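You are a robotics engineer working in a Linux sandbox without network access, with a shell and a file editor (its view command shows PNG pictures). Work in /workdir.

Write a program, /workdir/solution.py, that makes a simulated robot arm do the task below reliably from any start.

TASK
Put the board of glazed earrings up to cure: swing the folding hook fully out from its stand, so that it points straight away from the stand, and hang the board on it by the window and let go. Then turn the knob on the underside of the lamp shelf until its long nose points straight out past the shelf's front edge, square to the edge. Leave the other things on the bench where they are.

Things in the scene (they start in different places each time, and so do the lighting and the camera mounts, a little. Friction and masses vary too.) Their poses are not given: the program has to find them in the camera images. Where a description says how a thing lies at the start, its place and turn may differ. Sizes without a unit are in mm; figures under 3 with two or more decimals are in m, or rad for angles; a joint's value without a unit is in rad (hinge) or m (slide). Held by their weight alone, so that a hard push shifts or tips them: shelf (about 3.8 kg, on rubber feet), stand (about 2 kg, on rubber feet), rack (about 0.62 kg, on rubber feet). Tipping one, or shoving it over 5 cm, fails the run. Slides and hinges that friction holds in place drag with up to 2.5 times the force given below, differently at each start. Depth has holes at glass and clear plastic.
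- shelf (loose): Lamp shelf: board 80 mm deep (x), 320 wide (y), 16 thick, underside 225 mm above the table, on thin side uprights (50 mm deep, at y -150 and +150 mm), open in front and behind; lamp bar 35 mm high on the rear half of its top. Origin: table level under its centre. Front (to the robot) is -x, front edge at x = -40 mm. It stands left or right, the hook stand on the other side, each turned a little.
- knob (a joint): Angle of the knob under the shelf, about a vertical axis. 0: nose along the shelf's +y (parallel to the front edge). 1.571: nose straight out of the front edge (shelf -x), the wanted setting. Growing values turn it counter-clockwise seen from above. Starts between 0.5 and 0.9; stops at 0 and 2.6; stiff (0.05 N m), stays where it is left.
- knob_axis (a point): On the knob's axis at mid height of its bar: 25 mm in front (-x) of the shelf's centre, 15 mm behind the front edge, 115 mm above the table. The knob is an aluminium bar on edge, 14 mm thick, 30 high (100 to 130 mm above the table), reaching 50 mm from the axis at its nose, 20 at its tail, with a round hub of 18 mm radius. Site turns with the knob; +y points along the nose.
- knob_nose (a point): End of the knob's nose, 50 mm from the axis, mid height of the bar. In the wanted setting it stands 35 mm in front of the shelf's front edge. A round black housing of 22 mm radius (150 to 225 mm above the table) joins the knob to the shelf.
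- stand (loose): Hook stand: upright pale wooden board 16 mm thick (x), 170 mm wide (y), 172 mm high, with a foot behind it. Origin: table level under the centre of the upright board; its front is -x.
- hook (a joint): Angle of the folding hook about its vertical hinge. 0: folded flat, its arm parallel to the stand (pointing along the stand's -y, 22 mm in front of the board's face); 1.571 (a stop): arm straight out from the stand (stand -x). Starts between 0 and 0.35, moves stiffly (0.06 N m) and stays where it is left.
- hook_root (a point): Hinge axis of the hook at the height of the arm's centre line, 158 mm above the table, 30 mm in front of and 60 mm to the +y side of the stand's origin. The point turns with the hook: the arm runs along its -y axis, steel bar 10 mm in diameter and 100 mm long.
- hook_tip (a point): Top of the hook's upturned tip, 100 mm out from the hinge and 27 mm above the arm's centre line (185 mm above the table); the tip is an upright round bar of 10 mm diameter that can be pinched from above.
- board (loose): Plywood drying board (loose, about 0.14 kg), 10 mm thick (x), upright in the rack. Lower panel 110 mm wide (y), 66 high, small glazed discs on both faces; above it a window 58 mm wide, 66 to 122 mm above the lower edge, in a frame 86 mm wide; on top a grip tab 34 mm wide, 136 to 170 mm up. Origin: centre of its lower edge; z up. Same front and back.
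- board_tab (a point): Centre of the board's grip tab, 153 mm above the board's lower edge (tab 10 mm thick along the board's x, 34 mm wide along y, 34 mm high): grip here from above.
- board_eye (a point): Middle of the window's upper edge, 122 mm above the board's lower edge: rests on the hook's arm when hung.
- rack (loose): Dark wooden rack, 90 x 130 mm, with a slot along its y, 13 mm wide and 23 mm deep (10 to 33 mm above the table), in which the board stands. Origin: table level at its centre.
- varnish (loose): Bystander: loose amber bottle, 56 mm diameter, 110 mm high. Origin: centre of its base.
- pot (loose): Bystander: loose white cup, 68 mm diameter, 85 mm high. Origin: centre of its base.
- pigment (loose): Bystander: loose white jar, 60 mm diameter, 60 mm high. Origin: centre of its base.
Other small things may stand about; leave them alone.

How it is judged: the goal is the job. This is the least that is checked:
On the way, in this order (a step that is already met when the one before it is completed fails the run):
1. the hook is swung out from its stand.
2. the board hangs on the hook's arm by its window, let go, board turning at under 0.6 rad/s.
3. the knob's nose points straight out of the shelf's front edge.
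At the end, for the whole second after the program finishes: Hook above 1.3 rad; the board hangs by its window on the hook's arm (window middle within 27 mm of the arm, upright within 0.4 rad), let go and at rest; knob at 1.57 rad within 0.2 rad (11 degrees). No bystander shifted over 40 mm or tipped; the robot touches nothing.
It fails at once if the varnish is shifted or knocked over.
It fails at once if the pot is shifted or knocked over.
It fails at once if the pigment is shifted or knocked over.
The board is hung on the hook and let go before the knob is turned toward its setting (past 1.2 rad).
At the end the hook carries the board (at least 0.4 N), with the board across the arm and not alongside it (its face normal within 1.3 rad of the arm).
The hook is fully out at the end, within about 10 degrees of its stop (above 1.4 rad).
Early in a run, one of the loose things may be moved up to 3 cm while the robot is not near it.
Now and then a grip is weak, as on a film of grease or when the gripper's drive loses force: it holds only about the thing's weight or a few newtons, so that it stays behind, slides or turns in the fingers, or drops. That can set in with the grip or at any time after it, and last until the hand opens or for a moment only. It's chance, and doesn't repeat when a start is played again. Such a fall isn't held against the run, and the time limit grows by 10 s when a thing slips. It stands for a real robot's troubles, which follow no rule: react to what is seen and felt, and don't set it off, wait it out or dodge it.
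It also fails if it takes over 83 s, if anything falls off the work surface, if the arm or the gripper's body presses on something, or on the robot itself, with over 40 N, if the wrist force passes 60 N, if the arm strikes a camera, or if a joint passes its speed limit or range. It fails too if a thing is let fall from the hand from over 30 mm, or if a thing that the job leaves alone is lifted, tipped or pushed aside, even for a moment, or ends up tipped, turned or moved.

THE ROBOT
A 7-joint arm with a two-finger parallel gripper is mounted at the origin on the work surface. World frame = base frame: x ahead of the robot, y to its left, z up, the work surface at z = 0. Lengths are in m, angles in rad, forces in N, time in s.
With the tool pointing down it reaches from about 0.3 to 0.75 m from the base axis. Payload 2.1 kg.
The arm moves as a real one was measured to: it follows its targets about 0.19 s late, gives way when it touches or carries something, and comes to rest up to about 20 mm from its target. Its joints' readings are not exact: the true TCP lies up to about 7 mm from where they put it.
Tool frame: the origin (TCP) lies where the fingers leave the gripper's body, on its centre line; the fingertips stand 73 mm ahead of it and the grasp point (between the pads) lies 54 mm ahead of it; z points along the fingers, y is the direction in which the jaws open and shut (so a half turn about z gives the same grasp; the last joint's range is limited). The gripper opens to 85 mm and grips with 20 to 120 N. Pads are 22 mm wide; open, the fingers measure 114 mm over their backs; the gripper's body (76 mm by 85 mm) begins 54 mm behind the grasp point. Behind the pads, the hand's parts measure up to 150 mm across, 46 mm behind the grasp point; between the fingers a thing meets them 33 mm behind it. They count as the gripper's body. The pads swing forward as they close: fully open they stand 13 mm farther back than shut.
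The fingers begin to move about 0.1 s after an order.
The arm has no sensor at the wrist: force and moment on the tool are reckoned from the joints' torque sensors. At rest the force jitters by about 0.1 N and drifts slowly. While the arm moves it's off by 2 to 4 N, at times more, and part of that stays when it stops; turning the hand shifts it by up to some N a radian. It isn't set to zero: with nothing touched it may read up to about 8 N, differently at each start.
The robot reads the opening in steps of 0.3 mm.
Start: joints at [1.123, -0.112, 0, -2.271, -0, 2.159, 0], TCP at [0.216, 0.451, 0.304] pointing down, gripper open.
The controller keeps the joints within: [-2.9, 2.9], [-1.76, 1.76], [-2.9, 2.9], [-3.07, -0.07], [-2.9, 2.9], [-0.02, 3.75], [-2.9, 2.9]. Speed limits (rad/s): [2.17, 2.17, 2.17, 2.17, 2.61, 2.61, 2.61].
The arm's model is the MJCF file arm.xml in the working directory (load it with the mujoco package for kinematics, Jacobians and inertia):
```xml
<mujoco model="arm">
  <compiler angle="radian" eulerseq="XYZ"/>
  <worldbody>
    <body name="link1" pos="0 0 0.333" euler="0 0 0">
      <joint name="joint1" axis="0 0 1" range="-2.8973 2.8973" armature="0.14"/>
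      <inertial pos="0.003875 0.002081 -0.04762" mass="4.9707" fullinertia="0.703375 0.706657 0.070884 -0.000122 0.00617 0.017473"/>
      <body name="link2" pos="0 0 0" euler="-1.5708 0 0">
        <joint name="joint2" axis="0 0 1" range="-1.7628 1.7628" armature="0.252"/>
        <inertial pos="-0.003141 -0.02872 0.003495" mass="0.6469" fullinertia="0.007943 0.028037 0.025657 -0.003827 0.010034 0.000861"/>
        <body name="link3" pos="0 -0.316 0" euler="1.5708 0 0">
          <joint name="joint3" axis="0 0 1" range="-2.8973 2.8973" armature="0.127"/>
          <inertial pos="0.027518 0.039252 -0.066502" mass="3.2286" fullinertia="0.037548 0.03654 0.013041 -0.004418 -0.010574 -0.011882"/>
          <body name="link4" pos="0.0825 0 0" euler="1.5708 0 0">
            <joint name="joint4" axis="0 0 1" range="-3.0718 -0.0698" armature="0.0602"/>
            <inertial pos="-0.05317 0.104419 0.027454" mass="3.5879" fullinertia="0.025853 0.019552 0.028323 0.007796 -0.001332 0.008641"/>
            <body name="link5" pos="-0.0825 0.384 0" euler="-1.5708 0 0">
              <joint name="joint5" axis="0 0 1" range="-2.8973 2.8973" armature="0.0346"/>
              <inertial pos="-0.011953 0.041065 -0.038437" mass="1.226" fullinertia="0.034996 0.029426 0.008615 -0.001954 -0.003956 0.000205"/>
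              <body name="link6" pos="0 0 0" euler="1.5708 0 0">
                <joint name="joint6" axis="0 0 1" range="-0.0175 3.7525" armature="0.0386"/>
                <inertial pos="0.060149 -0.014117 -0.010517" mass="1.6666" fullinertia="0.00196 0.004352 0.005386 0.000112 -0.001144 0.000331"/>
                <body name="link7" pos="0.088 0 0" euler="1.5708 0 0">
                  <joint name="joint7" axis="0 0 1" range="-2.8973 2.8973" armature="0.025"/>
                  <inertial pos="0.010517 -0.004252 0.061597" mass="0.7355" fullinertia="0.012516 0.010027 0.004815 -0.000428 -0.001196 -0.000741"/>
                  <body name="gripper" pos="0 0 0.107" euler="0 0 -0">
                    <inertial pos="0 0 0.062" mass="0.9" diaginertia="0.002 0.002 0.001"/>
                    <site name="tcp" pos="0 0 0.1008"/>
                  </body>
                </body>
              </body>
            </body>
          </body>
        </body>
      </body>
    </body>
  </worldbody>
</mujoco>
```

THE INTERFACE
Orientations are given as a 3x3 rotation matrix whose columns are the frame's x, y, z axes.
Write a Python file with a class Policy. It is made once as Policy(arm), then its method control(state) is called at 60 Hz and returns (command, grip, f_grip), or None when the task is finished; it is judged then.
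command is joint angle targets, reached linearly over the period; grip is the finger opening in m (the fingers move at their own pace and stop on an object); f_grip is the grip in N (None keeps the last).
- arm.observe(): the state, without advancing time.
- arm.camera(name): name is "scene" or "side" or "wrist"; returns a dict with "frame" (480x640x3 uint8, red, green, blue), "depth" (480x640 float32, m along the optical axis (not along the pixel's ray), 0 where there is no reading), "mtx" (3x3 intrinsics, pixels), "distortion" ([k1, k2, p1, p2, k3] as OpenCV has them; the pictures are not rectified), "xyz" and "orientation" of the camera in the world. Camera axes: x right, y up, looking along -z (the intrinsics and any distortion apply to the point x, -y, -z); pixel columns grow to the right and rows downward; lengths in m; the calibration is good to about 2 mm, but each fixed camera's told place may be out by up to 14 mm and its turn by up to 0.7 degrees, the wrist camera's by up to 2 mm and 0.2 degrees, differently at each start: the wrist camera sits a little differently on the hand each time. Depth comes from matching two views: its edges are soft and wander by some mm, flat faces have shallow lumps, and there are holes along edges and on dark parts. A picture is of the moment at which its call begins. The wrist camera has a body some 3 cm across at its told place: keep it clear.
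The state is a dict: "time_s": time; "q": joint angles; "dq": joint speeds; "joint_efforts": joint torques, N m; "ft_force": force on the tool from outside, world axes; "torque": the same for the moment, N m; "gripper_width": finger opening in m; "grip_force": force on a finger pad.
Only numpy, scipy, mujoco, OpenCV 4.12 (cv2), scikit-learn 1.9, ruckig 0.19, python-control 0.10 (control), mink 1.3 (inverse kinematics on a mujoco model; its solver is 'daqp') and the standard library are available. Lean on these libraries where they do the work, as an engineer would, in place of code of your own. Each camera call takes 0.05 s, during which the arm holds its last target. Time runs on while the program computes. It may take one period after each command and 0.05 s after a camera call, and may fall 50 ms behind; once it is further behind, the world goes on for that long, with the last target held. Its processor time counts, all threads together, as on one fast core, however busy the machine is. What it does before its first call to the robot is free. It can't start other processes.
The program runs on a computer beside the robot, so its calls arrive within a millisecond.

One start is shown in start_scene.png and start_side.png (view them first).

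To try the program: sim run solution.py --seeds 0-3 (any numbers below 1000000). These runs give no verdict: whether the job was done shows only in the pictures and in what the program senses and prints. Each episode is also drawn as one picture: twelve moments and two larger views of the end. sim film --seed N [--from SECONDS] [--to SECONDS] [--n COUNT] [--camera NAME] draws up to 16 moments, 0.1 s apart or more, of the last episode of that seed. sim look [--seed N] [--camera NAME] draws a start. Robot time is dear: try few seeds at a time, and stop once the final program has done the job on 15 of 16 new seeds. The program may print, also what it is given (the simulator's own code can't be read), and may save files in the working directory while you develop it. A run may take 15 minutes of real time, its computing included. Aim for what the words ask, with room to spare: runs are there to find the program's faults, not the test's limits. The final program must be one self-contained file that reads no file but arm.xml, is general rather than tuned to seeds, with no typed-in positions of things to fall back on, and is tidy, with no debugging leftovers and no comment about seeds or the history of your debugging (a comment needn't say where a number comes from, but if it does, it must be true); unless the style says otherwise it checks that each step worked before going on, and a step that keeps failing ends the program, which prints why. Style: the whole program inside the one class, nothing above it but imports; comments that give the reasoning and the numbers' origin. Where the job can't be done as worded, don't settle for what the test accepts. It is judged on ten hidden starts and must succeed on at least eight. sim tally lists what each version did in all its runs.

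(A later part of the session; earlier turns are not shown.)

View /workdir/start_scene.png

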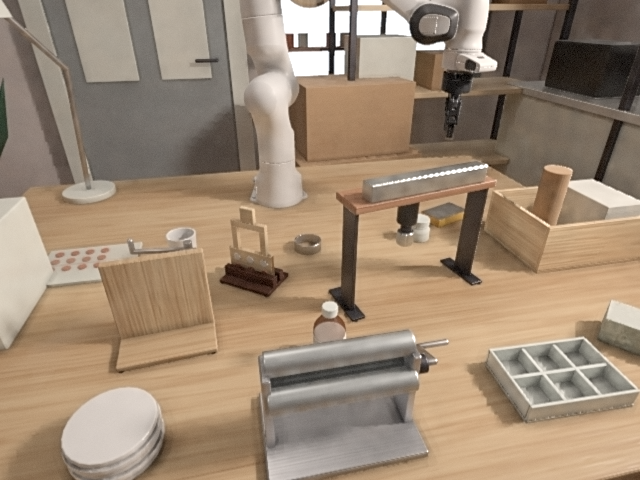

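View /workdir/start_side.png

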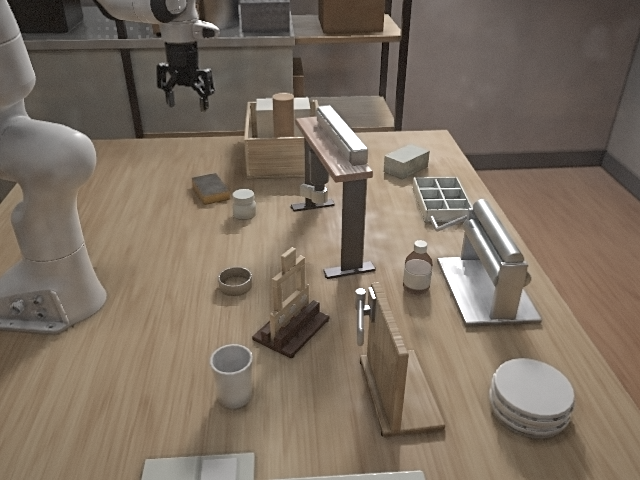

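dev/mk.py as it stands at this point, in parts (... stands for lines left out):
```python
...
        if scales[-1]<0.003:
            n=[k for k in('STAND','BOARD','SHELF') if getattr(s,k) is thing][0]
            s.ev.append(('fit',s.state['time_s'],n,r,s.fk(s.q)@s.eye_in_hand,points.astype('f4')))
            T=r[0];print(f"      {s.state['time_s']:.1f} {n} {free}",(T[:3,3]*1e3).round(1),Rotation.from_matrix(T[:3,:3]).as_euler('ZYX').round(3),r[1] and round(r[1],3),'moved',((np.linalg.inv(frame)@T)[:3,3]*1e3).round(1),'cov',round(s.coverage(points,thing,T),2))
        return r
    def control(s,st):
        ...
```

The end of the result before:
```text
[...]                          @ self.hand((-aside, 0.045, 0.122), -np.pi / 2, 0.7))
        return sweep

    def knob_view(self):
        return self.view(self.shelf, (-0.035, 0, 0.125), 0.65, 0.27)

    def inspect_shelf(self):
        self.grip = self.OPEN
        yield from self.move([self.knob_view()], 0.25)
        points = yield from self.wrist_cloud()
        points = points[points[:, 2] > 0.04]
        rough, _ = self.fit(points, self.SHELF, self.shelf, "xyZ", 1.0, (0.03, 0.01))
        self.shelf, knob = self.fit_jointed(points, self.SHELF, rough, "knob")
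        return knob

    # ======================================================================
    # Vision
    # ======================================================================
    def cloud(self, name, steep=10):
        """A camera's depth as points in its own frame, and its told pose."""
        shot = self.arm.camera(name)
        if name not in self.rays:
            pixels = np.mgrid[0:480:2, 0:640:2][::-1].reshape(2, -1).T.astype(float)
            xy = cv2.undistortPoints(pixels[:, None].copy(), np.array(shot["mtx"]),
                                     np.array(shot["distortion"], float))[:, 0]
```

```bash
cd /workdir; cat > solution.py <<'E'
from contextlib import suppress

import cv2
import mink
import mujoco
import numpy as np
from scipy.ndimage import gaussian_filter1d
from scipy.optimize import least_squares
from scipy.spatial import cKDTree
from scipy.spatial.transform import Rotation
from sklearn.cluster import DBSCAN


class Policy:
    """Swings the hook out, hangs the board on it and turns the knob.

    The job is one generator that yields once per control period. The fixed
    cameras say roughly where things are. Each step measures its object with
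    the wrist camera just before touching it, and again afterwards to check.

    Poses are 4x4 matrices. The "hand" frame is the tool frame moved to the
    grasp point. Units are m, rad, N and s unless marked.
    """

    class Setback(Exception):
        """One attempt at a step went wrong; the step may be tried again."""

    class OutOfReach(Setback):
        """Raised while planning, before the arm has moved."""

    class Slip(Setback):
        """The grip on the board has failed."""

    # ---- The arm -----------------------------------------------------------
    RATE = 60
    GRASP_AHEAD = 0.054
    # Zero errors of the joint readings, fitted so that the table lies flat
    # at z = 0 in wrist pictures taken from many poses.
    JOINT_ZERO = np.array([0, 0.0045, 0.0043, 0.0009, 0.0168, -0.0092, -0.019])
    # A joint and a Cartesian spring and damper, dry friction, an uncompensated
    # load and a dead time: this model matches recorded free motions of the arm.
    # Friction and load are a constant plus a share of the gravity torque.
    JOINT_K = np.array([40, 30, 50, 25, 35, 25, 10.0])
    JOINT_D = np.array([4, 6, 5, 5, 3, 2, 1.0])
    TOOL_K = np.array([400, 400, 400, 15, 15, 15.0])
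    TOOL_D = np.array([37, 37, 37, 2, 2, 2.0])
    FRICTION = np.array([[0.76, 0.55, 0.68, 0.73, 0.71, 0.76, 0.44], [0, 0.018, 0.01, 0.009, 0, 0, 0]])
    LOAD = np.array([[0, -1.07, 0.07, -0.4, 0.11, 0.01, 0.1], [0, 0.03, 0.048, 0.059, 0.07, 0.051, 0]])
    LEAD = 5                    # the dead time in periods
    JOINT_SPEED = 1.3           # 60 % of the lowest speed limit
    FAST, SLOW = 0.45, 0.09     # hand speeds in the open and next to things
    BUMP = 15.0                 # well over the force reading's error in motion
    TRAVEL_Z = 0.33             # fingertips pass 35 mm over the lamp bar (276 mm)
    OPEN = 0.085

    # ---- Shapes, from the task's description unless marked -----------------
    # A part is a box in mm: centre, half sizes, then a radius added around its
    # upright edges and a radius added all round. "arm" parts turn about "pivot".
    STAND = dict(
        body=[(0, 0, 86, 8, 85, 86, 0, 0),
              (-12, 60, 156, 4, 15, 16, 0, 0),      # hinge plate and knuckle,
              (-30, 60, 158, 0, 0, 18, 8, 0)],      # sized from depth pictures
        arm=[(0, -50, 158, 0, 50, 0, 0, 5),
             (0, -100, 169, 0, 0, 11, 0, 5)],
        pivot=(-0.030, 0.060), sense=-1, travel=1.571)
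    BOARD = dict(
        body=[(0, 0, 33, 5, 55, 33, 0, 0),
              (0, 36, 94, 5, 7, 28, 0, 0),
              (0, -36, 94, 5, 7, 28, 0, 0),
              (0, 0, 129, 5, 43, 7, 0, 0),
              (0, 0, 153, 5, 17, 17, 0, 0)])
    SHELF = dict(
        body=[(0, 0, 233, 40, 160, 8, 0, 0),
              (20, 0, 258, 17, 145, 17, 0, 0),      # lamp bar: length and depth estimated
              (0, 150, 113, 25, 3, 112, 0, 0),
              (0, -150, 113, 25, 3, 112, 0, 0),
              (-25, 0, 187, 0, 0, 37, 22, 0)],
        arm=[(0, 15, 115, 7, 35, 15, 0, 0),
             (0, 0, 115, 0, 0, 15, 18, 0)],
        pivot=(-0.025, 0.0), sense=1, travel=2.6)
    # In the hand frame: linkage, body, wrist and camera (the last two estimated).
    HAND = dict(
        body=[(0, 0, -46, 19, 68, 18, 0, 0),
              (0, 0, -105, 38, 43, 51, 0, 0),
              (0, 0, -240, 0, 0, 85, 60, 0),
              (-65, 0, -128, 33, 20, 25, 0, 0)])
    OUT = 1.571                 # wanted angle of both hook and knob
    ARM_Z, TIP_REACH = 0.158, 0.100
    SILL, EYE = 0.066, 0.122    # the window's lower and upper edge on the board
    HANG_REACH = 0.055          # mid arm: the opened fingers clear tip and knuckle
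    FORK = 0.046                # jaw opening at the knob: the slanting nose takes 27 mm

    def __init__(self, arm):
        self.arm = arm
        self.model = mujoco.MjModel.from_xml_path("arm.xml")
        self.data = mujoco.MjData(self.model)
        self.config = mink.Configuration(self.model)
        self.reach_task = mink.FrameTask("tcp", "site", 1.0, 0.3)
        # To begin with, the spare freedom keeps joint 3 near zero: elbow up.
        self.posture_task = mink.PostureTask(self.model, [0, 0, 0.01, 0, 0, 0, 0])
        self.posture_task.set_target(np.zeros(7))
        self.limits = [mink.ConfigurationLimit(self.model, min_distance_from_limits=0.08)]
        self.rays = {}
        self.eye = None             # where the latest wrist picture was taken from
        self.trim = np.zeros(7)     # integral of the tracking error
        self.soft = False           # in contact: leave errors to the arm's spring
        self.trail = None           # joint path of a move that ran into something
        self.board = None
        self.held = None            # the board's pose in the hand, while it is there
        self.by_faces = True        # the jaws are on the tab's faces, not its edges
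        self.fallen = False         # the board is no longer in its rack
        self.at_shelf = False
        self.grip, self.force = self.OPEN, 20.0
        self.job = self.run()

    def control(self, state):
        self.state = state
        self.q = state["q"] + self.JOINT_ZERO
        try:
            next(self.job)
        except StopIteration:
            return None
        return self.command, self.grip, self.force

    def say(self, text):
        print(f"{self.state['time_s']:5.1f} s  {text}")

    # ======================================================================
    # The job
    # ======================================================================
    def run(self):
        self.goal = self.q.copy()
        self.command = self.state["q"].copy()
        steps = [("find the things", self.survey), ("swing the hook out", self.swing_hook),
                 ("hang the board", self.hang_board), ("turn the knob", self.turn_knob)]
        for name, step in steps:
            for _ in range(5):
                try:
                    yield from step()
                    break
                except self.Setback as why:
                    self.say(f"{name}: {why}")
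                    with suppress(self.Setback):
                        yield from self.back_off()
            else:
                self.say(f"giving up: could not {name}")
                return
        self.say("done")

    def back_off(self):
        """Retrace a move that ran into something; an empty hand then draws clear."""
        trail, self.trail = self.trail, None
        if self.held is None and self.grip == 0:
            self.goal = self.q.copy()
            yield from self.fingers(self.state["gripper_width"] + 0.025)
        elif trail is not None:
            yield from self.follow(trail[::-1], np.arange(len(trail)) / self.RATE, self.SLOW, guard=False)
        hand = self.fk(self.goal)
        if self.held is None and hand[2, 3] < 0.24:
            yield from self.move([hand @ self.pose((0, 0, -0.05))], 0.15, guard=False)

    def survey(self):
        """Rough poses from the fixed cameras: the tallest thing first."""
        yield
        told = self.arm.camera("wrist")
        self.eye_in_hand = (np.linalg.inv(self.fk(self.state["q"]))
                            @ self.matrix(told["orientation"], told["xyz"]))
        points = np.vstack([self.fixed_cloud("scene"), self.fixed_cloud("side")])
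        reach = np.hypot(points[:, 0], points[:, 1])
        from_hand = np.linalg.norm(points[:, :2] - self.fk(self.q)[:2, 3], axis=1)
        self.bench = points = points[(points[:, 0] > 0.2) & (from_hand > 0.1) & (points[:, 2] > 0.04)
                                     & (reach < 0.9)]
        points = points[np.hypot(points[:, 0], points[:, 1]) < 0.82]
        self.shelf = self.find(points, self.SHELF, "shelf")
        points = points[self.distance(self.SHELF, self.shelf, points, self.OUT) > 0.03]
        self.stand, self.hook = self.find(points, self.STAND, "stand"), 0.0
        points = points[self.distance(self.STAND, self.stand, points, self.hook) > 0.03]
        # The shelf can hide the board; the wrist camera then looks for it later.
        with suppress(self.Setback):
            self.board = self.find(points, self.BOARD, "board")
            self.bench = self.bench[self.distance(self.BOARD, self.board, self.bench) > 0.03]

    # ---- Hook --------------------------------------------------------------
    def swing_hook(self):
        yield from self.inspect_stand()
        if self.hook < self.OUT - 0.08:
            # Near the stand there is no room for a finger behind the tip, so the
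            # jaws close along the arm; further out they close across it.
            spin = 0.0 if self.hook < 0.7 else np.pi / 2

            def pinch(angle):
                # The fingertips, 19 mm past the grasp point, stay 6 mm over the arm.
                return (self.joint_frame(self.STAND, self.stand, angle)
                        @ self.hand((0, -self.TIP_REACH, 0.188), spin))

            # The stand may be moved meanwhile: look again from above the tip, and
            # once more with the fingers around it.
            yield from self.move([self.raised(pinch(self.hook), 0.045)], 0.3)
            self.grip = 0.036
            self.measure_stand((yield from self.wrist_cloud()))
            aim = pinch(self.hook)
            yield from self.move([self.raised(aim, 0.04), aim], self.SLOW)
            self.measure_stand((yield from self.wrist_cloud()))
            if np.linalg.norm((pinch(self.hook) - aim)[:3, 3]) > 0.005:
                raise self.Setback("the stand has moved")
            width = yield from self.fingers(0.0, 20)
            if not 0.006 < width < 0.014:
                raise self.Setback("missed the hook's tip")
            # Aim 3 mm past the stop: the hinge's drag holds the yielding arm back.
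            arc = np.linspace(self.hook, self.OUT + 0.03, 24)[1:]
            yield from self.move([pinch(a) for a in arc], 0.07, soft=True)
            yield from self.fingers(0.032)
            yield from self.move([self.raised(pinch(self.OUT), 0.05)], 0.15)
            yield from self.inspect_stand()
        if self.hook < self.OUT - 0.08:
            raise self.Setback(f"the hook stands at {self.hook:.2f} rad")
        self.say(f"hook out at {self.hook:.2f} rad")

    def inspect_stand(self):
        self.grip = self.OPEN
        yield from self.travel(self.view(self.stand, (-0.065, 0.02, 0.15), 0.15, 0.28))
        self.around_hook = points = yield from self.wrist_cloud()
        self.stand = self.find(points, self.STAND, "stand", self.stand)
        self.measure_stand(points)

    def measure_stand(self, points):
        self.stand, self.hook = self.fit_jointed(points, self.STAND, self.stand, "hook")

    # ---- Board -------------------------------------------------------------
    def hang_board(self):
        if self.held is None and not self.fallen:
            yield from self.pick_from_rack()
        elif self.held is None:
            yield from self.pick_up_fallen()
        if self.held is not None:
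            yield from self.thread()
        yield from self.check_hanging()
        if self.hook < self.OUT - 0.12:
            yield from self.swing_hook()

    def pick_from_rack(self):
        self.grip = self.OPEN
        if self.board is None:
            between = self.pose((self.stand + self.shelf)[:3, 3] / 2)
            yield from self.travel(self.view(between, (-0.06, 0, 0.12), 0.15, 0.42))
            self.board = self.find(self.loose((yield from self.wrist_cloud())), self.BOARD, "board")
        yield from self.travel(self.view(self.board, (0, 0, 0.12), 0.2, 0.32))
        points = self.loose((yield from self.wrist_cloud()))
        self.fallen = True
        rough = self.find(points, self.BOARD, "board", self.board)
        self.fallen = False
        self.board = racked = self.fit(points[points[:, 2] > 0.04], self.BOARD, rough, "xyzYZ")[0]

        # The jaws close on the tab's faces, so the camera lies to one side. On the
        # shelf's side it leaves joint 7 more range at the hook, if there is room.
        side = np.sign(self.stand[1, 3] - self.shelf[1, 3])
        for spin in (side * np.pi / 2, -side * np.pi / 2):
            hold = self.face_hold(spin)
            camera = (racked @ hold @ self.eye_in_hand)[None, :3, 3]
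            if self.distance(self.SHELF, self.shelf, camera)[0] > 0.07:
                break
        self.grip = 0.04
        yield from self.travel(self.raised(racked @ hold, 0.06))
        yield from self.take(hold, by_faces=True)
        # 35 mm clears the 23 mm slot. If the board slides or the pads go slack on
        # the way, it can still be put back and gripped afresh.
        try:
            yield from self.move([self.raised(racked @ hold, 0.035)], self.SLOW, soft=True)
            yield from self.measure_hold()
        except self.Slip:
            self.board, self.fallen = racked, False
            raise
        if np.linalg.norm((hold @ self.held)[:3, 3]) > 0.005 or self.state["grip_force"] < 20:
            yield from self.move([racked @ np.linalg.inv(self.held)], 0.06, soft=True)
            self.board, self.held = racked, None
            raise self.Setback("the grip is weak")

    def face_hold(self, spin):
        """Hand on the tab's faces, its fingertips 12 mm above the window."""
        return self.hand((0, 0, 0.153), spin)

    def edge_hold(self, slant):
        """Hand on the tab's edges, slanting in over the board's -x face. The pads'
        lowest corners stop 1.5 mm short of the far face, which may be on the table."""
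        tips = (0.0035 - 0.011 * np.cos(slant), 0, 0.146)
        return self.hand(tips, 0.0, slant) @ self.pose((0, 0, -0.019))

    def take(self, hold, by_faces):
        yield from self.move([self.board @ hold], self.SLOW)
        # The narrow edges need the harder grip, to carry the board's moment.
        expected, force = (0.010, 60) if by_faces else (0.034, 100)
        width = yield from self.fingers(0.0, force)
        if abs(width - expected) > 0.004:
            raise self.Setback("missed the board's tab")
        self.held, self.by_faces = np.linalg.inv(hold), by_faces

    def pick_up_fallen(self):
        """Find the board wherever it has come to rest and take it by the tab."""
        self.grip = self.OPEN
        for distance in (0.5, 0.33):
            spot = self.pose((self.board @ (0, 0, 0.085, 1))[:3] * (1, 1, 0))
            yield from self.travel(self.view(spot, (0.01, 0, 0.05), 0.1, distance), height=self.TRAVEL_Z)
            points = yield from self.wrist_cloud()
            self.board = self.find_fallen(self.loose(points))
            if self.hanging():
                return
            if distance > 0.4:
                wide = points
        # Front and back are alike: call the upper face -x.
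        if self.board[2, 0] > 0:
            self.board = self.board @ self.pose(yaw=np.pi)
        self.say(f"the board lies {np.degrees(np.arccos(self.board[2, 2])):.0f} degrees from upright")
        things = self.thin(np.vstack([points, wide, self.bench]), 0.005)
        things = things[(things[:, 2] > 0.006) & (self.distance(self.BOARD, self.board, things) > 0.008)]
        holds = ([(self.face_hold(spin), True) for spin in (np.pi / 2, -np.pi / 2)]
                 + [(self.edge_hold(slant), False) for slant in (0.8, 0.95, 0.6, 1.1, 0.3, 0.0)])
        for hold, by_faces in holds:
            grasp = self.board @ hold
            short = grasp @ self.pose((0, 0, -0.04))
            opening = 0.036 if by_faces else 0.054
            fingers = [(0, side * (500 * opening + 7), -5, 11, 7, 22, 0, 0) for side in (1, -1)]
            hand = dict(body=self.HAND["body"] + fingers)
            way = [self.raised(short, h) for h in (0.2, 0.15, 0.1, 0.05, 0)] + [grasp]
            # Tilted past 60 degrees, the wrist would come down on the table.
            if grasp[2, 2] > -0.5 or self.clearance(hand, way, things) < 0.003:
                continue
            with suppress(self.OutOfReach):
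                self.grip = opening
                yield from self.reconfigure([self.raised(short, 0.05), short, grasp, self.raised(grasp, 0.2)])
                yield from self.move([short], 0.15)
                yield from self.take(hold, by_faces)
                yield from self.move([self.raised(grasp, 0.03)], 0.06, soft=True)
                yield from self.move([self.raised(grasp, 0.2)], 0.25)
                yield from self.measure_hold()
                return
        raise self.Setback("no way to get hold of the fallen board")

    def measure_hold(self):
        """See how the board sits in the jaws; it can only slide in their plane."""
        points = yield from self.wrist_cloud(steep=40 if self.by_faces else 10)
        self.check_grip()
        hand = self.fk(self.q)
        seen, free = points, "xzY"
        if self.by_faces:
            # The camera sees the board edge-on: keep a strip down the middle of that edge.
            local = self.apply(np.linalg.inv(hand), points)
            seen, free = points[(abs(local[:, 1]) < 0.0025) & (local[:, 2] < 0.16)], "yzX"
        if len(seen):
            fits = [self.fit(seen, self.BOARD, hand @ self.held @ self.pose((0, 0, -slid)), free)[0]
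                    for slid in (0.0, 0.012, 0.024)]
            hits = [np.sum(self.distance(self.BOARD, f, seen, eye=self.eye) < 0.0015) for f in fits]
            self.held = np.linalg.inv(hand) @ fits[np.argmax(hits)]
        return points

    def check_grip(self):
        if self.held is not None and self.state["gripper_width"] < 0.005:
            self.board, self.held, self.fallen = self.fk(self.q) @ self.held, None, True
            raise self.Slip("the board slipped out")

    def on_hook(self, reach, height, lean=0.0):
        """Board pose with the window's sill this far out along the hook and this
        high, its top leaning away from the stand."""
        hook = self.joint_frame(self.STAND, self.stand, self.hook) @ self.pose(yaw=np.pi / 2)
        return hook @ self.pose((-reach, 0, height), pitch=-lean) @ self.pose((0, 0, -self.SILL))

    def threading(self, lean):
        """Board poses: above the entry, the entry outside the tip, and on to mid arm.

        The sill passes 11 mm under the arm, which leaves the window's top 13 mm
        over the tip. A leaning board slides in along its own plane and is then
        righted about its lower edge, which so stays high until it is well inside.
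        """
        height = 0.142
        entry = self.TIP_REACH + (0.028 - 0.012 * lean) / np.cos(lean) - 0.016 * np.tan(lean)
        sills = [(entry + d * np.sin(lean), height + d * np.cos(lean), lean) for d in (0.085, 0.04, 0.02, 0)]
        sills += [(self.HANG_REACH + self.SILL * np.sin(a), height, a) for a in np.linspace(lean, 0, 6)]
        return [self.on_hook(*sill) for sill in sills]

    def hands(self, boards):
        return [board @ np.linalg.inv(self.held) for board in boards]

    def carry_to_hook(self):
        """Bring the board above the hook. It goes on upright, unless something under
        the hook reaches its path; then it leans. Returns the lean."""
        points = self.around_hook[self.around_hook[:, 2] > 0.03]
        clutter = points[(points[:, 2] < 0.13) & (self.distance(self.STAND, self.stand, points) > 0.02)]
        if not self.fallen:
            clutter = clutter[self.distance(self.BOARD, self.board, clutter) > 0.02]
        stand = points[self.distance(self.STAND, self.stand, points) < 0.004]
        options = []
        for held in (self.held, self.held @ self.pose(yaw=np.pi)):
            for lean in (0.0, 0.3, 0.5, 0.7):
                boards = self.threading(lean)
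                boards += [(boards[3] + boards[4]) / 2, self.raised(boards[-1], -0.034)]
                room = min(self.clearance(self.BOARD, boards, clutter),
                           self.clearance(self.HAND, [b @ np.linalg.inv(held) for b in boards], stand))
                options.append((room, lean, held))
        # 12 mm is room enough; among such ways the sort keeps the simplest first.
        for room, lean, self.held in sorted(options, key=lambda option: -min(option[0], 0.012)):
            if room < 0.004:
                break
            boards = self.threading(lean)
            # Carried with its lower edge at 210 mm, the board passes over the hook's tip.
            way = self.hands([self.raised(boards[0], 0.21 - boards[0][2, 3])] + boards)
            with suppress(self.OutOfReach):
                if self.fallen:
                    yield from self.reconfigure(way, 0.44)
                else:
                    yield from self.travel(way[0], way[0][2, 3], 0.35, then=way[1:])
                self.say(f"threading at a lean of {lean} rad, {min(room, 0.1) * 1000:.0f} mm to spare")
                return lean
        raise self.Setback("no clear way onto the hook")

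    def thread(self):
        lean = yield from self.carry_to_hook()
        # Board and hook are measured anew before each stretch, since the board can
        # slide in the jaws at any time.
        for stretch, speed in ((slice(0, 4), 0.16), (slice(3, None), 0.07)):
            points = yield from self.measure_hold()
            if self.by_faces:
                board = self.fk(self.q) @ self.held
                self.measure_stand(points[self.distance(self.BOARD, board, points) > 0.01])
            yield from self.move(self.hands(self.threading(lean)[stretch]), speed)
        yield from self.measure_hold()
        # Set down with the window's top 1 mm over the arm, so as not to press on it.
        self.board = self.on_hook(self.HANG_REACH, self.ARM_Z + 0.006 - (self.EYE - self.SILL))
        rest, = self.hands([self.board])
        yield from self.move([rest], 0.05, lag=0.02)
        yield from self.settle()
        self.held, self.fallen = None, True
        yield from self.ease_open()
        yield from self.move([rest @ self.pose((0, 0, -0.06))], 0.12)

    def hanging(self):
        """Whether the board, as last seen, hangs across the arm by its window."""
        hook = self.joint_frame(self.STAND, self.stand, self.hook)
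        board = np.linalg.inv(hook) @ self.board
        aside, along, height = (board @ (0, 0, self.EYE, 1))[:3]
        return (abs(aside) < 0.024 and 0 < -along < self.TIP_REACH and abs(height - self.ARM_Z - 0.005) < 0.01
                and board[2, 2] > np.cos(0.37) and abs(board[1, 0]) > np.cos(1.0))

    def check_hanging(self):
        self.grip = self.OPEN
        yield from self.travel(self.view(self.stand, (-0.07, 0.04, 0.14), 0.3, 0.3))
        points = yield from self.wrist_cloud()
        points = points[points[:, 2] > 0.03]
        self.board = self.fit(self.loose(points), self.BOARD, self.board, "xyzXYZ", scales=(0.012, 0.005, 0.002))[0]
        self.measure_stand(points[self.distance(self.BOARD, self.board, points) > 0.005])
        if self.coverage(points, self.BOARD, self.board) < 0.7 or not self.hanging():
            raise self.Setback("the board is not on the hook")
        self.say(f"board hangs, hook at {self.hook:.2f} rad")

    # ---- Knob --------------------------------------------------------------
    def turn_knob(self):
        if not self.at_shelf:
            # Planned for the longest push, from 0.5 rad.
            yield from self.reconfigure([self.knob_view()] + self.knob_sweep(0.5)[::5] + [self.knob_view()])
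            self.at_shelf = True
        knob = yield from self.inspect_shelf()
        if abs(knob - self.OUT) > 0.09:
            sweep = self.knob_sweep(knob)
            self.grip, self.force = self.FORK, 60.0
            yield from self.move([sweep[0] @ self.pose((0, 0, -0.05))], 0.25)
            yield from self.move(sweep[:1], self.SLOW)
            yield from self.move(sweep[1:], 0.03, lag=0.014)
            yield from self.settle()
            # Take the pad 12 mm off the nose before drawing back, so as not to drag it.
            yield from self.fingers(self.FORK + 0.024)
            yield from self.move([sweep[-1] @ self.pose((0, 0, -0.04))], 0.12)
            knob = yield from self.inspect_shelf()
        if abs(knob - self.OUT) > 0.09:
            raise self.Setback(f"the knob stands at {knob:.2f} rad")
        self.say(f"knob at {knob:.2f} rad")

    def knob_sweep(self, knob):
        """Hand poses that push the nose from this angle to its setting.

        The hand cannot line up with a nose that lies close along the shelf, so it
        forks the nose at a slant, pushes it with one pad and squares up on the way.
        Nothing is clamped, so aiming errors put no strain on the shelf.
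        """
        way = np.sign(self.OUT - knob)
        first = (knob - 0.25 * way, np.clip(knob, self.OUT - 0.5, self.OUT + 0.5))
        sweep = []
        for angle, heading in np.linspace(first, (self.OUT, self.OUT), 16):
            # The pad bears on the nose's corner, 50 mm out and 7 mm aside.
            slant = angle - heading
            aside = 0.05 * np.sin(slant) + way * (self.FORK / 2 - 0.007 * np.cos(slant))
            # Tilted 40 degrees, the hand's body stays clear of the shelf's edge;
            # 45 mm out, the pads take the nose and miss the hub.
            sweep.append(self.joint_frame(self.SHELF, self.shelf, heading)
                         @ self.hand((-aside, 0.045, 0.122), -np.pi / 2, 0.7))
        return sweep

    def knob_view(self):
        return self.view(self.shelf, (-0.035, 0, 0.125), 0.65, 0.27)

    def inspect_shelf(self):
        """Measure the shelf's pose; returns the knob's angle."""
        self.grip = self.OPEN
        yield from self.move([self.knob_view()], 0.25)
        points = yield from self.wrist_cloud()
        points = points[points[:, 2] > 0.04]
        rough, _ = self.fit(points, self.SHELF, self.shelf, "xyZ", 1.0, (0.03, 0.01))
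        self.shelf, knob = self.fit_jointed(points, self.SHELF, rough, "knob")
        # Seen end-on, the nose shows narrower than it is and the fit has play:
        # centre it on the points of its top face.
        x, y, z = self.apply(np.linalg.inv(self.joint_frame(self.SHELF, self.shelf, knob)), points).T
        top = (abs(x) < 0.012) & (y > 0.025) & (y < 0.055) & (abs(z - 0.130) < 0.003)
        return knob - (x[top].mean() / y[top].mean() if top.sum() > 10 else 0.0)

    # ======================================================================
    # Vision
    # ======================================================================
    def cloud(self, name, steep=10):
        """A camera's depth as points in its own frame, and its told pose."""
        shot = self.arm.camera(name)
        if name not in self.rays:
            pixels = np.mgrid[0:480:2, 0:640:2][::-1].reshape(2, -1).T.astype(float)
            xy = cv2.undistortPoints(pixels[:, None].copy(), np.array(shot["mtx"]),
                                     np.array(shot["distortion"], float))[:, 0]
            self.rays[name] = np.c_[xy[:, 0], -xy[:, 1], -np.ones(len(xy))]
        # Depth smears across outlines: drop pixels whose neighbours differ by
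        # more than `steep` pixel widths, steeper than any face worth seeing.
        depth, kernel = shot["depth"], np.ones((3, 3), np.uint8)
        spread = cv2.dilate(depth, kernel) - cv2.erode(np.where(depth > 0, depth, 9), kernel)
        good = ((depth > 0) & (spread < steep * depth / shot["mtx"][0][0]))[::2, ::2].ravel()
        points = self.rays[name][good] * depth[::2, ::2].reshape(-1, 1)[good]
        return points, self.matrix(shot["orientation"], shot["xyz"])

    def fixed_cloud(self, name):
        """World points, levelled on the table to take out part of the mount's error."""
        points, camera = self.cloud(name)
        points = self.apply(camera, points)
        near = np.linalg.norm(points[:, :2], axis=1) < 0.8
        table = points[near & (abs(points[:, 2]) < 0.04)][::20]
        plane = least_squares(lambda p: table[:, :2] @ p[:2] + p[2] - table[:, 2],
                              np.zeros(3), loss="cauchy", f_scale=0.003).x
        points[:, 2] -= points[:, :2] @ plane[:2] + plane[2]
        return self.thin(points[points[:, 2] < 0.3], 0.005)

    def wrist_cloud(self, steep=10):
        """Come to rest, then return the world points seen, without the hand's own."""
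        yield from self.wait(0.1)
        points = self.apply(self.eye_in_hand, self.cloud("wrist", steep)[0])
        x, y, z = abs(points[:, 0]), abs(points[:, 1]), points[:, 2]
        own = (y < 0.09) & (((x < 0.014) & (z < 0.023)) | ((x < 0.06) & (z < -0.01)))
        hand = self.fk(self.q)
        self.eye = (hand @ self.eye_in_hand)[:3, 3]
        points = self.apply(hand, points[~own])
        return self.thin(points[points[:, 2] > -0.02], 0.002)

    @staticmethod
    def thin(points, cell):
        """One point per cube, so that near surfaces do not outvote far ones."""
        keys = np.floor(points / cell).astype(np.int64) @ (1, 1 << 20, 1 << 40)
        return points[np.unique(keys, return_index=True)[1]]

    def loose(self, points):
        """The points that are on neither the table, the stand nor the shelf."""
        points = points[points[:, 2] > 0.005]
        return points[(self.distance(self.STAND, self.stand, points, self.hook) > 0.005)
                      & (self.distance(self.SHELF, self.shelf, points, self.OUT) > 0.015)]

    def part_distance(self, parts, frame, points, eye=None):
        """Signed distance from the nearest part. Given the camera's place, only the
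        faces of boxes that it can see count, so that a thin board's near face
        cannot be mistaken for its far one."""
        parts = np.array(parts) / 1000
        centre, half = parts[:, :3].T[..., None], parts[:, 3:6].T[..., None]
        local = ((points - frame[:3, 3]) @ frame[:3, :3]).T[:, None] - centre
        beyond = abs(local) - half

        def corner(a, b):
            outside = np.sqrt(np.maximum(a, 0) ** 2 + np.maximum(b, 0) ** 2)
            return outside + np.minimum(np.maximum(a, b), 0)

        gap = corner(corner(*beyond[:2]) - parts[:, 6, None], beyond[2]) - parts[:, 7, None]
        if eye is not None:
            eye = ((eye - frame[:3, 3]) @ frame[:3, :3])[:, None, None] - centre
            outside = np.maximum(beyond, 0) ** 2
            to_face = (local - np.sign(eye) * half) ** 2 + outside.sum(axis=0) - outside
            to_face = np.sqrt(np.where(abs(eye) > half, abs(to_face), 1).min(axis=0))
            gap = np.where(parts[:, 6:].any(axis=1)[:, None], gap, to_face)
        return gap.min(axis=0)

    def distance(self, thing, frame, points, angle=None, eye=None):
        """Distance of points from a thing; its moving arm counts if given an angle."""
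        gap = self.part_distance(thing["body"], frame, points, eye)
        if angle is None:
            return gap
        arm = self.joint_frame(thing, frame, angle)
        return np.minimum(gap, self.part_distance(thing["arm"], arm, points, eye))

    def clearance(self, thing, frames, points):
        """How near a thing comes to the points in any of these poses. The fifth
        nearest point counts, so that a stray one does not decide."""
        points = self.thin(points, 0.003)
        gaps = np.min([self.distance(thing, frame, points) for frame in frames], axis=0)
        return np.sort(np.r_[gaps, np.ones(5)])[4]

    def fit(self, points, thing, frame, free, angle=None, scales=(0.008, 0.002)):
        """Robust fit of a thing's pose to the points near it, coarse to fine.

        free names the freedoms in the thing's frame: xyz shift, XYZ turn, and
        'a' for its joint. Turns are in units of 0.1 m of arc to weigh like shifts.
        """
        index = ["xyzXYZa".index(c) for c in free]

        def changed(p):
            step = np.zeros(7)
            step[index] = p
            turn = Rotation.from_rotvec(step[3:6] * 10).as_matrix()
            return frame @ self.matrix(turn, step[:3]), None if angle is None else angle + step[6] * 10

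        def residual(p):
            moved, turned = changed(p)
            return np.r_[self.distance(thing, moved, near, turned, self.eye), 0.1 * p]

        points = points[np.linalg.norm(points[:, :2] - frame[:2, 3], axis=1) < 0.25]
        for scale in scales:
            near = points[self.distance(thing, frame, points, angle) < 3 * scale]
            near = near[::1 + len(near) // (2500 if scale < 0.004 else 600)]
            frame, angle = changed(least_squares(residual, np.zeros(len(index)), loss="cauchy", f_scale=scale,
                                                 x_scale=0.01, ftol=1e-4, max_nfev=15).x)
        return frame, angle

    def coverage(self, points, thing, frame, lowest=0.04):
        """Share of the thing's bulk, from this far up it, that has points on it."""
        probes = []
        for part in np.array(thing["body"]) / 1000:
            axes = [np.linspace(c - h, c + h, 3 + int(h / 0.008))[1:-1] for c, h in zip(part[:3], part[3:6])]
            probes.append(np.stack(np.meshgrid(*axes), -1).reshape(-1, 3))
        probes = np.vstack(probes)
        probes = self.apply(frame, probes[probes[:, 2] > lowest])
        points = points[np.linalg.norm(points - probes.mean(axis=0), axis=1) < 0.25]
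        # The probes lie up to 8 mm under the face that is seen; 6 mm is for noise.
        return np.mean(cKDTree(points).query(probes, distance_upper_bound=0.014)[0] < 1)

    def find(self, points, thing, name, guess=None):
        """Pose of an upright thing: try it on each blob of a level slice, keep the best."""
        # Only the shelf reaches 215 mm. From 120 to 150 mm the stand and the board
        # are above the bystanders and below the hook. In recorded pictures the wrong
        # things scored up to 0.7, the stand and the board over 0.9, and the shelf,
        # much of which is always hidden, over 0.6.
        low, high, best_score = (0.215, 0.29, 0.45) if thing is self.SHELF else (0.12, 0.15, 0.72)
        points = points[points[:, 2] > 0.04]
        if guess is not None:
            points = points[np.linalg.norm(points[:, :2] - guess[:2, 3], axis=1) < 0.16]
        flat = self.thin(points[(points[:, 2] > low) & (points[:, 2] < high)] * (1, 1, 0), 0.004)[:, :2]
        labels = DBSCAN(eps=0.014, min_samples=3).fit_predict(flat) if len(flat) else []
        best = None
        for label in set(labels) - {-1}:
            centre, size, degrees = cv2.minAreaRect(flat[labels == label].astype(np.float32))
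            yaw = np.radians(degrees) + (np.pi / 2 if size[0] > size[1] else 0)
            # Things face the robot: their x points away from it.
            yaw = (yaw + np.pi / 2) % np.pi - np.pi / 2
            if max(size) < 0.02 or abs(yaw) > 1.1:
                continue
            frame = self.pose((*centre, 0.010 if thing is self.BOARD else 0), yaw)
            frame, _ = self.fit(points, thing, frame, "xyZ", scales=(0.015, 0.006))
            # A look-alike that is too big leaves points standing around the fit.
            gaps = self.distance(thing, frame, points[points[:, 2] > 0.09])
            score = self.coverage(points, thing, frame) * np.sum(gaps < 0.012) / max(np.sum(gaps < 0.035), 1)
            if score > best_score:
                best, best_score = frame, score
        if best is None:
            raise self.Setback(f"cannot see the {name}")
        return best

    def find_fallen(self, points):
        """Pose of the board at any slant: try its outline on every flat patch."""
        points = points[np.linalg.norm(points[:, :2] - self.board[:2, 3], axis=1) < 0.35]
        sparse = self.thin(points, 0.004)
        if len(sparse) < 200:
            raise self.Setback("cannot see the board")
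        around = sparse[cKDTree(sparse).query(sparse, 16)[1]]
        around -= around.mean(axis=1, keepdims=True)
        normals = np.linalg.eigh(around.transpose(0, 2, 1) @ around)[1][..., 0]
        normals *= np.sign(np.sum(normals * (self.eye - sparse), axis=1))[:, None]
        labels = DBSCAN(eps=0.007, min_samples=5).fit_predict(np.c_[sparse, 0.015 * normals])
        best, best_score = None, 0.6
        for label in set(labels) - {-1}:
            patch = sparse[labels == label]
            # The board's face, 112 cm2, fills some 700 cells of 4 mm.
            if len(patch) < 200:
                continue
            axes = np.linalg.eigh(np.cov(patch.T))[1]
            axes[:, 0] *= np.sign(axes[:, 0] @ (patch[0] - self.eye))
            axes[:, 1] = np.cross(axes[:, 2], axes[:, 0])
            plane = self.matrix(axes, patch.mean(axis=0))
            patch = patch[::1 + len(patch) // 200]
            # The face is 5 mm off the board's middle and its centroid 64 mm up.
            tries = [plane @ self.matrix(Rotation.from_rotvec((turn, 0, 0)).as_matrix(), 0)
                     @ self.pose((0.005, 0, shift - 0.064))
                     for turn in np.arange(0, 2 * np.pi, np.pi / 16) for shift in (-0.025, 0, 0.025)]
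            tries.sort(key=lambda frame: np.sum(np.minimum(abs(self.distance(self.BOARD, frame, patch)), 0.01)))
            for frame in tries[:3]:
                frame = self.fit(patch, self.BOARD, frame, "yzX", scales=(0.008,))[0]
                frame = self.fit(sparse, self.BOARD, frame, "xyzXYZ", scales=(0.003, 0.002))[0]
                on_face = np.mean(abs(self.distance(self.BOARD, frame, patch)) < 0.003)
                score = on_face * self.coverage(sparse, self.BOARD, frame, 0.0)
                if score > best_score:
                    best, best_score = frame, score
        if best is None:
            raise self.Setback("cannot see the board")
        return best

    def fit_jointed(self, points, thing, frame, name):
        """Pose and joint angle: scan the joint's travel, then refine both together."""
        points = points[points[:, 2] > 0.06]
        frame, _ = self.fit(points, thing, frame, "xyzZ", scales=(0.012, 0.004))
        pivot = self.joint_frame(thing, frame, 0.0)[:2, 3]
        spare = points[np.linalg.norm(points[:, :2] - pivot, axis=1) < 0.12]
        spare = spare[self.distance(thing, frame, spare) > 0.005]
        angles = np.arange(-0.1, thing["travel"] + 0.15, 0.06)
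        # The first part of each moving arm is its long bar.
        hits = [np.sum(abs(self.part_distance(thing["arm"][:1], self.joint_frame(thing, frame, a), spare)) < 0.004)
                for a in angles]
        if max(hits) < 25:
            raise self.Setback(f"cannot see the {name}")
        return self.fit(points, thing, frame, "xyzZa", angles[np.argmax(hits)], (0.004, 0.002))

    # ======================================================================
    # Geometry
    # ======================================================================
    @staticmethod
    def matrix(rotation, xyz):
        frame = np.eye(4)
        frame[:3, :3], frame[:3, 3] = rotation, xyz
        return frame

    @staticmethod
    def apply(frame, points):
        return points @ frame[:3, :3].T + frame[:3, 3]

    def pose(self, xyz=(0, 0, 0), yaw=0.0, pitch=0.0):
        return self.matrix(Rotation.from_euler("ZY", [yaw, pitch]).as_matrix(), xyz)

    def hand(self, xyz, heading=0.0, tilt=0.0):
        """Fingers down and tilted towards the heading, jaws across it, camera behind."""
        return self.pose(xyz, heading, -tilt) @ np.diag([1, -1, -1, 1])

    def raised(self, frame, height):
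        return self.pose((0, 0, height)) @ frame

    def at_least(self, frame, height):
        return self.raised(frame, max(height - frame[2, 3], 0))

    def joint_frame(self, thing, frame, angle):
        return frame @ self.pose((*thing["pivot"], 0), thing["sense"] * angle)

    def view(self, frame, target, tilt, distance):
        """Hand pose that looks at a point of a thing from its front."""
        hand = self.hand((0, 0, 0), np.arctan2(frame[1, 0], frame[0, 0]), tilt)
        seen = hand @ self.eye_in_hand @ (0, 0, -distance, 1)
        hand[:3, 3] = (frame @ (*target, 1) - seen)[:3]
        return hand

    def fk(self, q):
        self.data.qpos[:] = q
        mujoco.mj_kinematics(self.model, self.data)
        rotation = self.data.site_xmat[0].reshape(3, 3)
        return self.matrix(rotation, self.data.site_xpos[0] + self.GRASP_AHEAD * rotation[:, 2])

    def ik(self, hand, q, steps=2):
        """Joint angles for a hand pose, found from q."""
        tcp = self.matrix(hand[:3, :3], hand[:3, 3] - self.GRASP_AHEAD * hand[:3, 2])
        self.reach_task.set_target(mink.SE3.from_matrix(tcp))
        self.config.update(q)
        for _ in range(steps):
            step = mink.solve_ik(self.config, [self.reach_task, self.posture_task], 1.0, "daqp",
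                                 damping=1e-4, limits=self.limits)
            self.config.integrate_inplace(step / max(1.0, abs(step).max() / 0.4), 1.0)
        return self.config.q

    def keep_posture(self, q):
        """Spend the arm's spare freedom on keeping the shoulder's joints near q."""
        self.posture_task.set_cost([0.01, 0.01, 0.01, 0, 0, 0, 0])
        self.posture_task.set_target(q)

    def plan(self, way, q, speed, stride=0.015):
        """Joint angles along straight lines through the poses, and the time of each."""
        here = self.fk(q)
        knots, times = [q], [0.0]
        for there in way:
            shift = (there - here)[:3, 3]
            turn = Rotation.from_matrix(there[:3, :3] @ here[:3, :3].T).as_rotvec()
            count = 1 + int(max(np.linalg.norm(shift), np.linalg.norm(turn) / 4) / stride)
            for u in np.arange(1, count + 1) / count:
                rotation = Rotation.from_rotvec(u * turn).as_matrix() @ here[:3, :3]
                knots.append(self.ik(self.matrix(rotation, here[:3, 3] + u * shift), knots[-1]))
                times.append(times[-1] + max(np.linalg.norm(shift) / count / speed, 1e-4,
                                             abs(knots[-1] - knots[-2]).max() / self.JOINT_SPEED))
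            here = there
            if abs(self.fk(knots[-1]) - there).max() > 0.005:
                raise self.OutOfReach("out of reach")
        return np.array(knots), times

    # ======================================================================
    # Motion
    # ======================================================================
    def travel(self, target, height=None, speed=FAST, then=()):
        """Go to a pose from which the poses in `then` can be reached. For more than
        a short hop, pass over everything on the bench."""
        start = self.fk(self.goal)
        way = [target]
        if height is not None or np.linalg.norm((target - start)[:2, 3]) > 0.13:
            way = [self.at_least(p, height or self.TRAVEL_Z) for p in (start, target)] + way
        try:
            knots, times = self.plan(way, self.goal, speed)
            self.plan(then, knots[-1], speed, 0.04)
        except self.OutOfReach:
            yield from self.reconfigure([target, *then], max(height or 0, self.TRAVEL_Z + 0.03))
        else:
            yield from self.follow(knots, times, speed)

    def reconfigure(self, way, height=TRAVEL_Z + 0.03):
        """Travel to the first of some poses, in the arm posture that suits them all.

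        With the hand tilted outward and the elbow straight up, joints 5 and 7 line
        up and the hand cannot be turned. So postures with the elbow swung aside are
        tried too, and the one that needs the least joint travel is taken.
        """
        start = self.fk(self.goal)
        lift, lift_times = self.plan([self.at_least(start, height)], self.goal, self.FAST)
        above = self.at_least(way[0], height)
        bearing = np.arctan2(above[1, 3], above[0, 3])
        best, least = None, np.inf
        for swing, lean, wrist in np.ndindex(3, 2, 3):
            swing, wrist = 1.1 * (swing - 1), 1.2 * (wrist - 1)
            q = np.array([bearing - swing, -0.3 - 0.5 * lean, swing, -2.4, wrist, 2.5, 0])
            ahead = self.fk(q)[:3, :3].T @ above[:3, 0]
            q[6] = np.clip(np.arctan2(ahead[1], ahead[0]), -2.6, 2.6)
            self.keep_posture(q)
            q = self.ik(above, q, 14)
            self.keep_posture(q)
            if abs(self.fk(q) - above).max() > 0.005:
                continue
            with suppress(self.OutOfReach):
                knots, _ = self.plan(way, q, self.FAST, 0.04)
                # The change of posture is a straight line in joint space: it must not dip.
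                lowest = min(self.fk(k)[2, 3] for k in np.linspace(lift[-1], q, 12))
                margin = np.minimum(knots - self.model.jnt_range[:, 0], self.model.jnt_range[:, 1] - knots).min()
                cost = (abs(np.diff(knots, axis=0)).max(axis=1).sum() + 0.5 * abs(q - lift[-1]).max()
                        + 10 * max(0.25 - margin, 0))
                if lowest > height - 0.04 and cost < least:
                    best, least = q, cost
        self.keep_posture(self.goal if best is None else best)
        if best is None:
            raise self.OutOfReach("out of reach")
        descent, descent_times = self.plan(way[:1], best, self.FAST)
        change = max(abs(best - lift[-1]).max() / self.JOINT_SPEED,
                     np.linalg.norm((above - start)[:2, 3]) / self.FAST, 0.1)
        times = np.r_[lift_times, np.add(descent_times, lift_times[-1] + change)]
        yield from self.follow(np.vstack([lift, descent]), times, self.FAST)

    def move(self, way, speed, **options):
        yield from self.follow(*self.plan(way, self.goal, speed), speed, **options)

    def follow(self, knots, times, speed, soft=False, guard=True, lag=0.007):
        """Run through timed joint angles, with ramps and corners smoothed in time.

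        soft is for moves in contact: errors are then left to the arm's spring
        instead of being driven out against the thing.
        """
        blend = 0.06 + 0.12 * speed
        clock = np.arange(-2.5 * blend - self.LEAD / self.RATE, times[-1] + 2.5 * blend + 0.03, 1 / self.RATE)
        path = np.stack([np.interp(clock, times, joint) for joint in knots.T], axis=1)
        path = gaussian_filter1d(path, blend * self.RATE, axis=0, mode="nearest", truncate=2.5)
        rate = np.gradient(path, axis=0) * self.RATE
        accel = np.gradient(rate, axis=0) * self.RATE

        self.soft = soft
        at_rest = self.state["ft_force"].copy()
        push = np.zeros(3)
        for now in range(len(path)):
            ahead = min(now + self.LEAD, len(path) - 1)
            self.goal = path[now]
            self.drive(path[ahead], rate[ahead], accel[ahead])
            yield
            self.check_grip()
            push += 0.25 * (self.state["ft_force"] - at_rest - push)
            # Slow free moves track within about 2 mm, so lagging shows a touch
            # sooner than the force does.
            stalled = not soft and speed <= self.SLOW and self.behind() > lag
            if guard and (np.linalg.norm(push) > self.BUMP or stalled):
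                self.trail = path[:now + 1]
                raise self.Setback("the hand ran into something")

    def drive(self, q, rate, accel):
        """Set the target ahead of q by the stretch that the arm's spring will need."""
        model, data = self.model, self.data
        data.qpos[:] = q
        mujoco.mj_forward(model, data)
        flange = model.body("gripper").id
        jac, inertial = np.zeros((6, 7)), np.zeros(7)
        mujoco.mj_jac(model, data, jac[:3], jac[3:], data.xpos[flange], flange)
        mujoco.mj_mulM(model, data, inertial, accel)
        gravity = data.qfrc_bias
        # Friction is overcome in the direction of travel or, at rest, of the error.
        # The gains are kept low because of the dead time.
        error = np.zeros(7) if self.soft else self.goal - self.q
        self.trim = np.clip(self.trim + 1.5 * error / self.RATE, -0.02, 0.02)
        torque = (inertial + self.JOINT_D * rate + jac.T @ (self.TOOL_D * (jac @ rate))
                  + self.LOAD[0] + self.LOAD[1] * gravity
                  + (self.FRICTION[0] + self.FRICTION[1] * abs(gravity)) * np.tanh((rate + 3 * error) / 0.015))
        stretch = np.linalg.solve(np.diag(self.JOINT_K) + jac.T * self.TOOL_K @ jac, torque)
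        command = q + stretch + self.trim + 0.5 * error - self.JOINT_ZERO
        self.command = np.clip(command, *model.jnt_range.T)

    def wait(self, seconds):
        for _ in range(round(seconds * self.RATE)):
            self.drive(self.goal, np.zeros(7), np.zeros(7))
            yield

    def behind(self):
        return np.linalg.norm((self.fk(self.q) - self.fk(self.goal))[:3, 3])

    def settle(self):
        """Wait, at most 0.6 s, until the hand is within 1 mm of its goal."""
        for _ in range(12):
            if self.behind() < 0.001:
                return
            yield from self.wait(0.05)

    def fingers(self, width, force=None):
        """Open or close with the arm yielding; returns the opening once it is steady."""
        self.grip, self.force, self.soft = min(width, self.OPEN), force or self.force, True
        yield from self.wait(0.2)
        for _ in range(20):
            before = self.state["gripper_width"]
            yield from self.wait(0.08)
            if abs(self.state["gripper_width"] - before) < 0.0005:
                break
        return self.state["gripper_width"]

    def ease_open(self):
        """Slacken and part the jaws slowly at first: snapping them open flicks the board."""
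        self.force, self.soft = 20.0, True
        yield from self.wait(0.15)
        shut = self.state["gripper_width"]
        for gap in np.linspace(-0.001, 0.004, 24):
            self.grip = max(shut + gap, 0.0)
            yield from self.wait(1 / self.RATE)
        yield from self.fingers(shut + 0.023)
E
python - <<'E'
s=open('dev/mk.py').read()
s=s.replace("T=r[0];print(","T=r[0];(n!='BOARD' or free in('xyzYZ',) or s.held is None and len(scales)==3) and print(")
open('dev/mk.py','w').write(s)
E
sed -i 's/ok=//' dev/go.sh; bash dev/go.sh 4-7 | grep -v "^ID"
```

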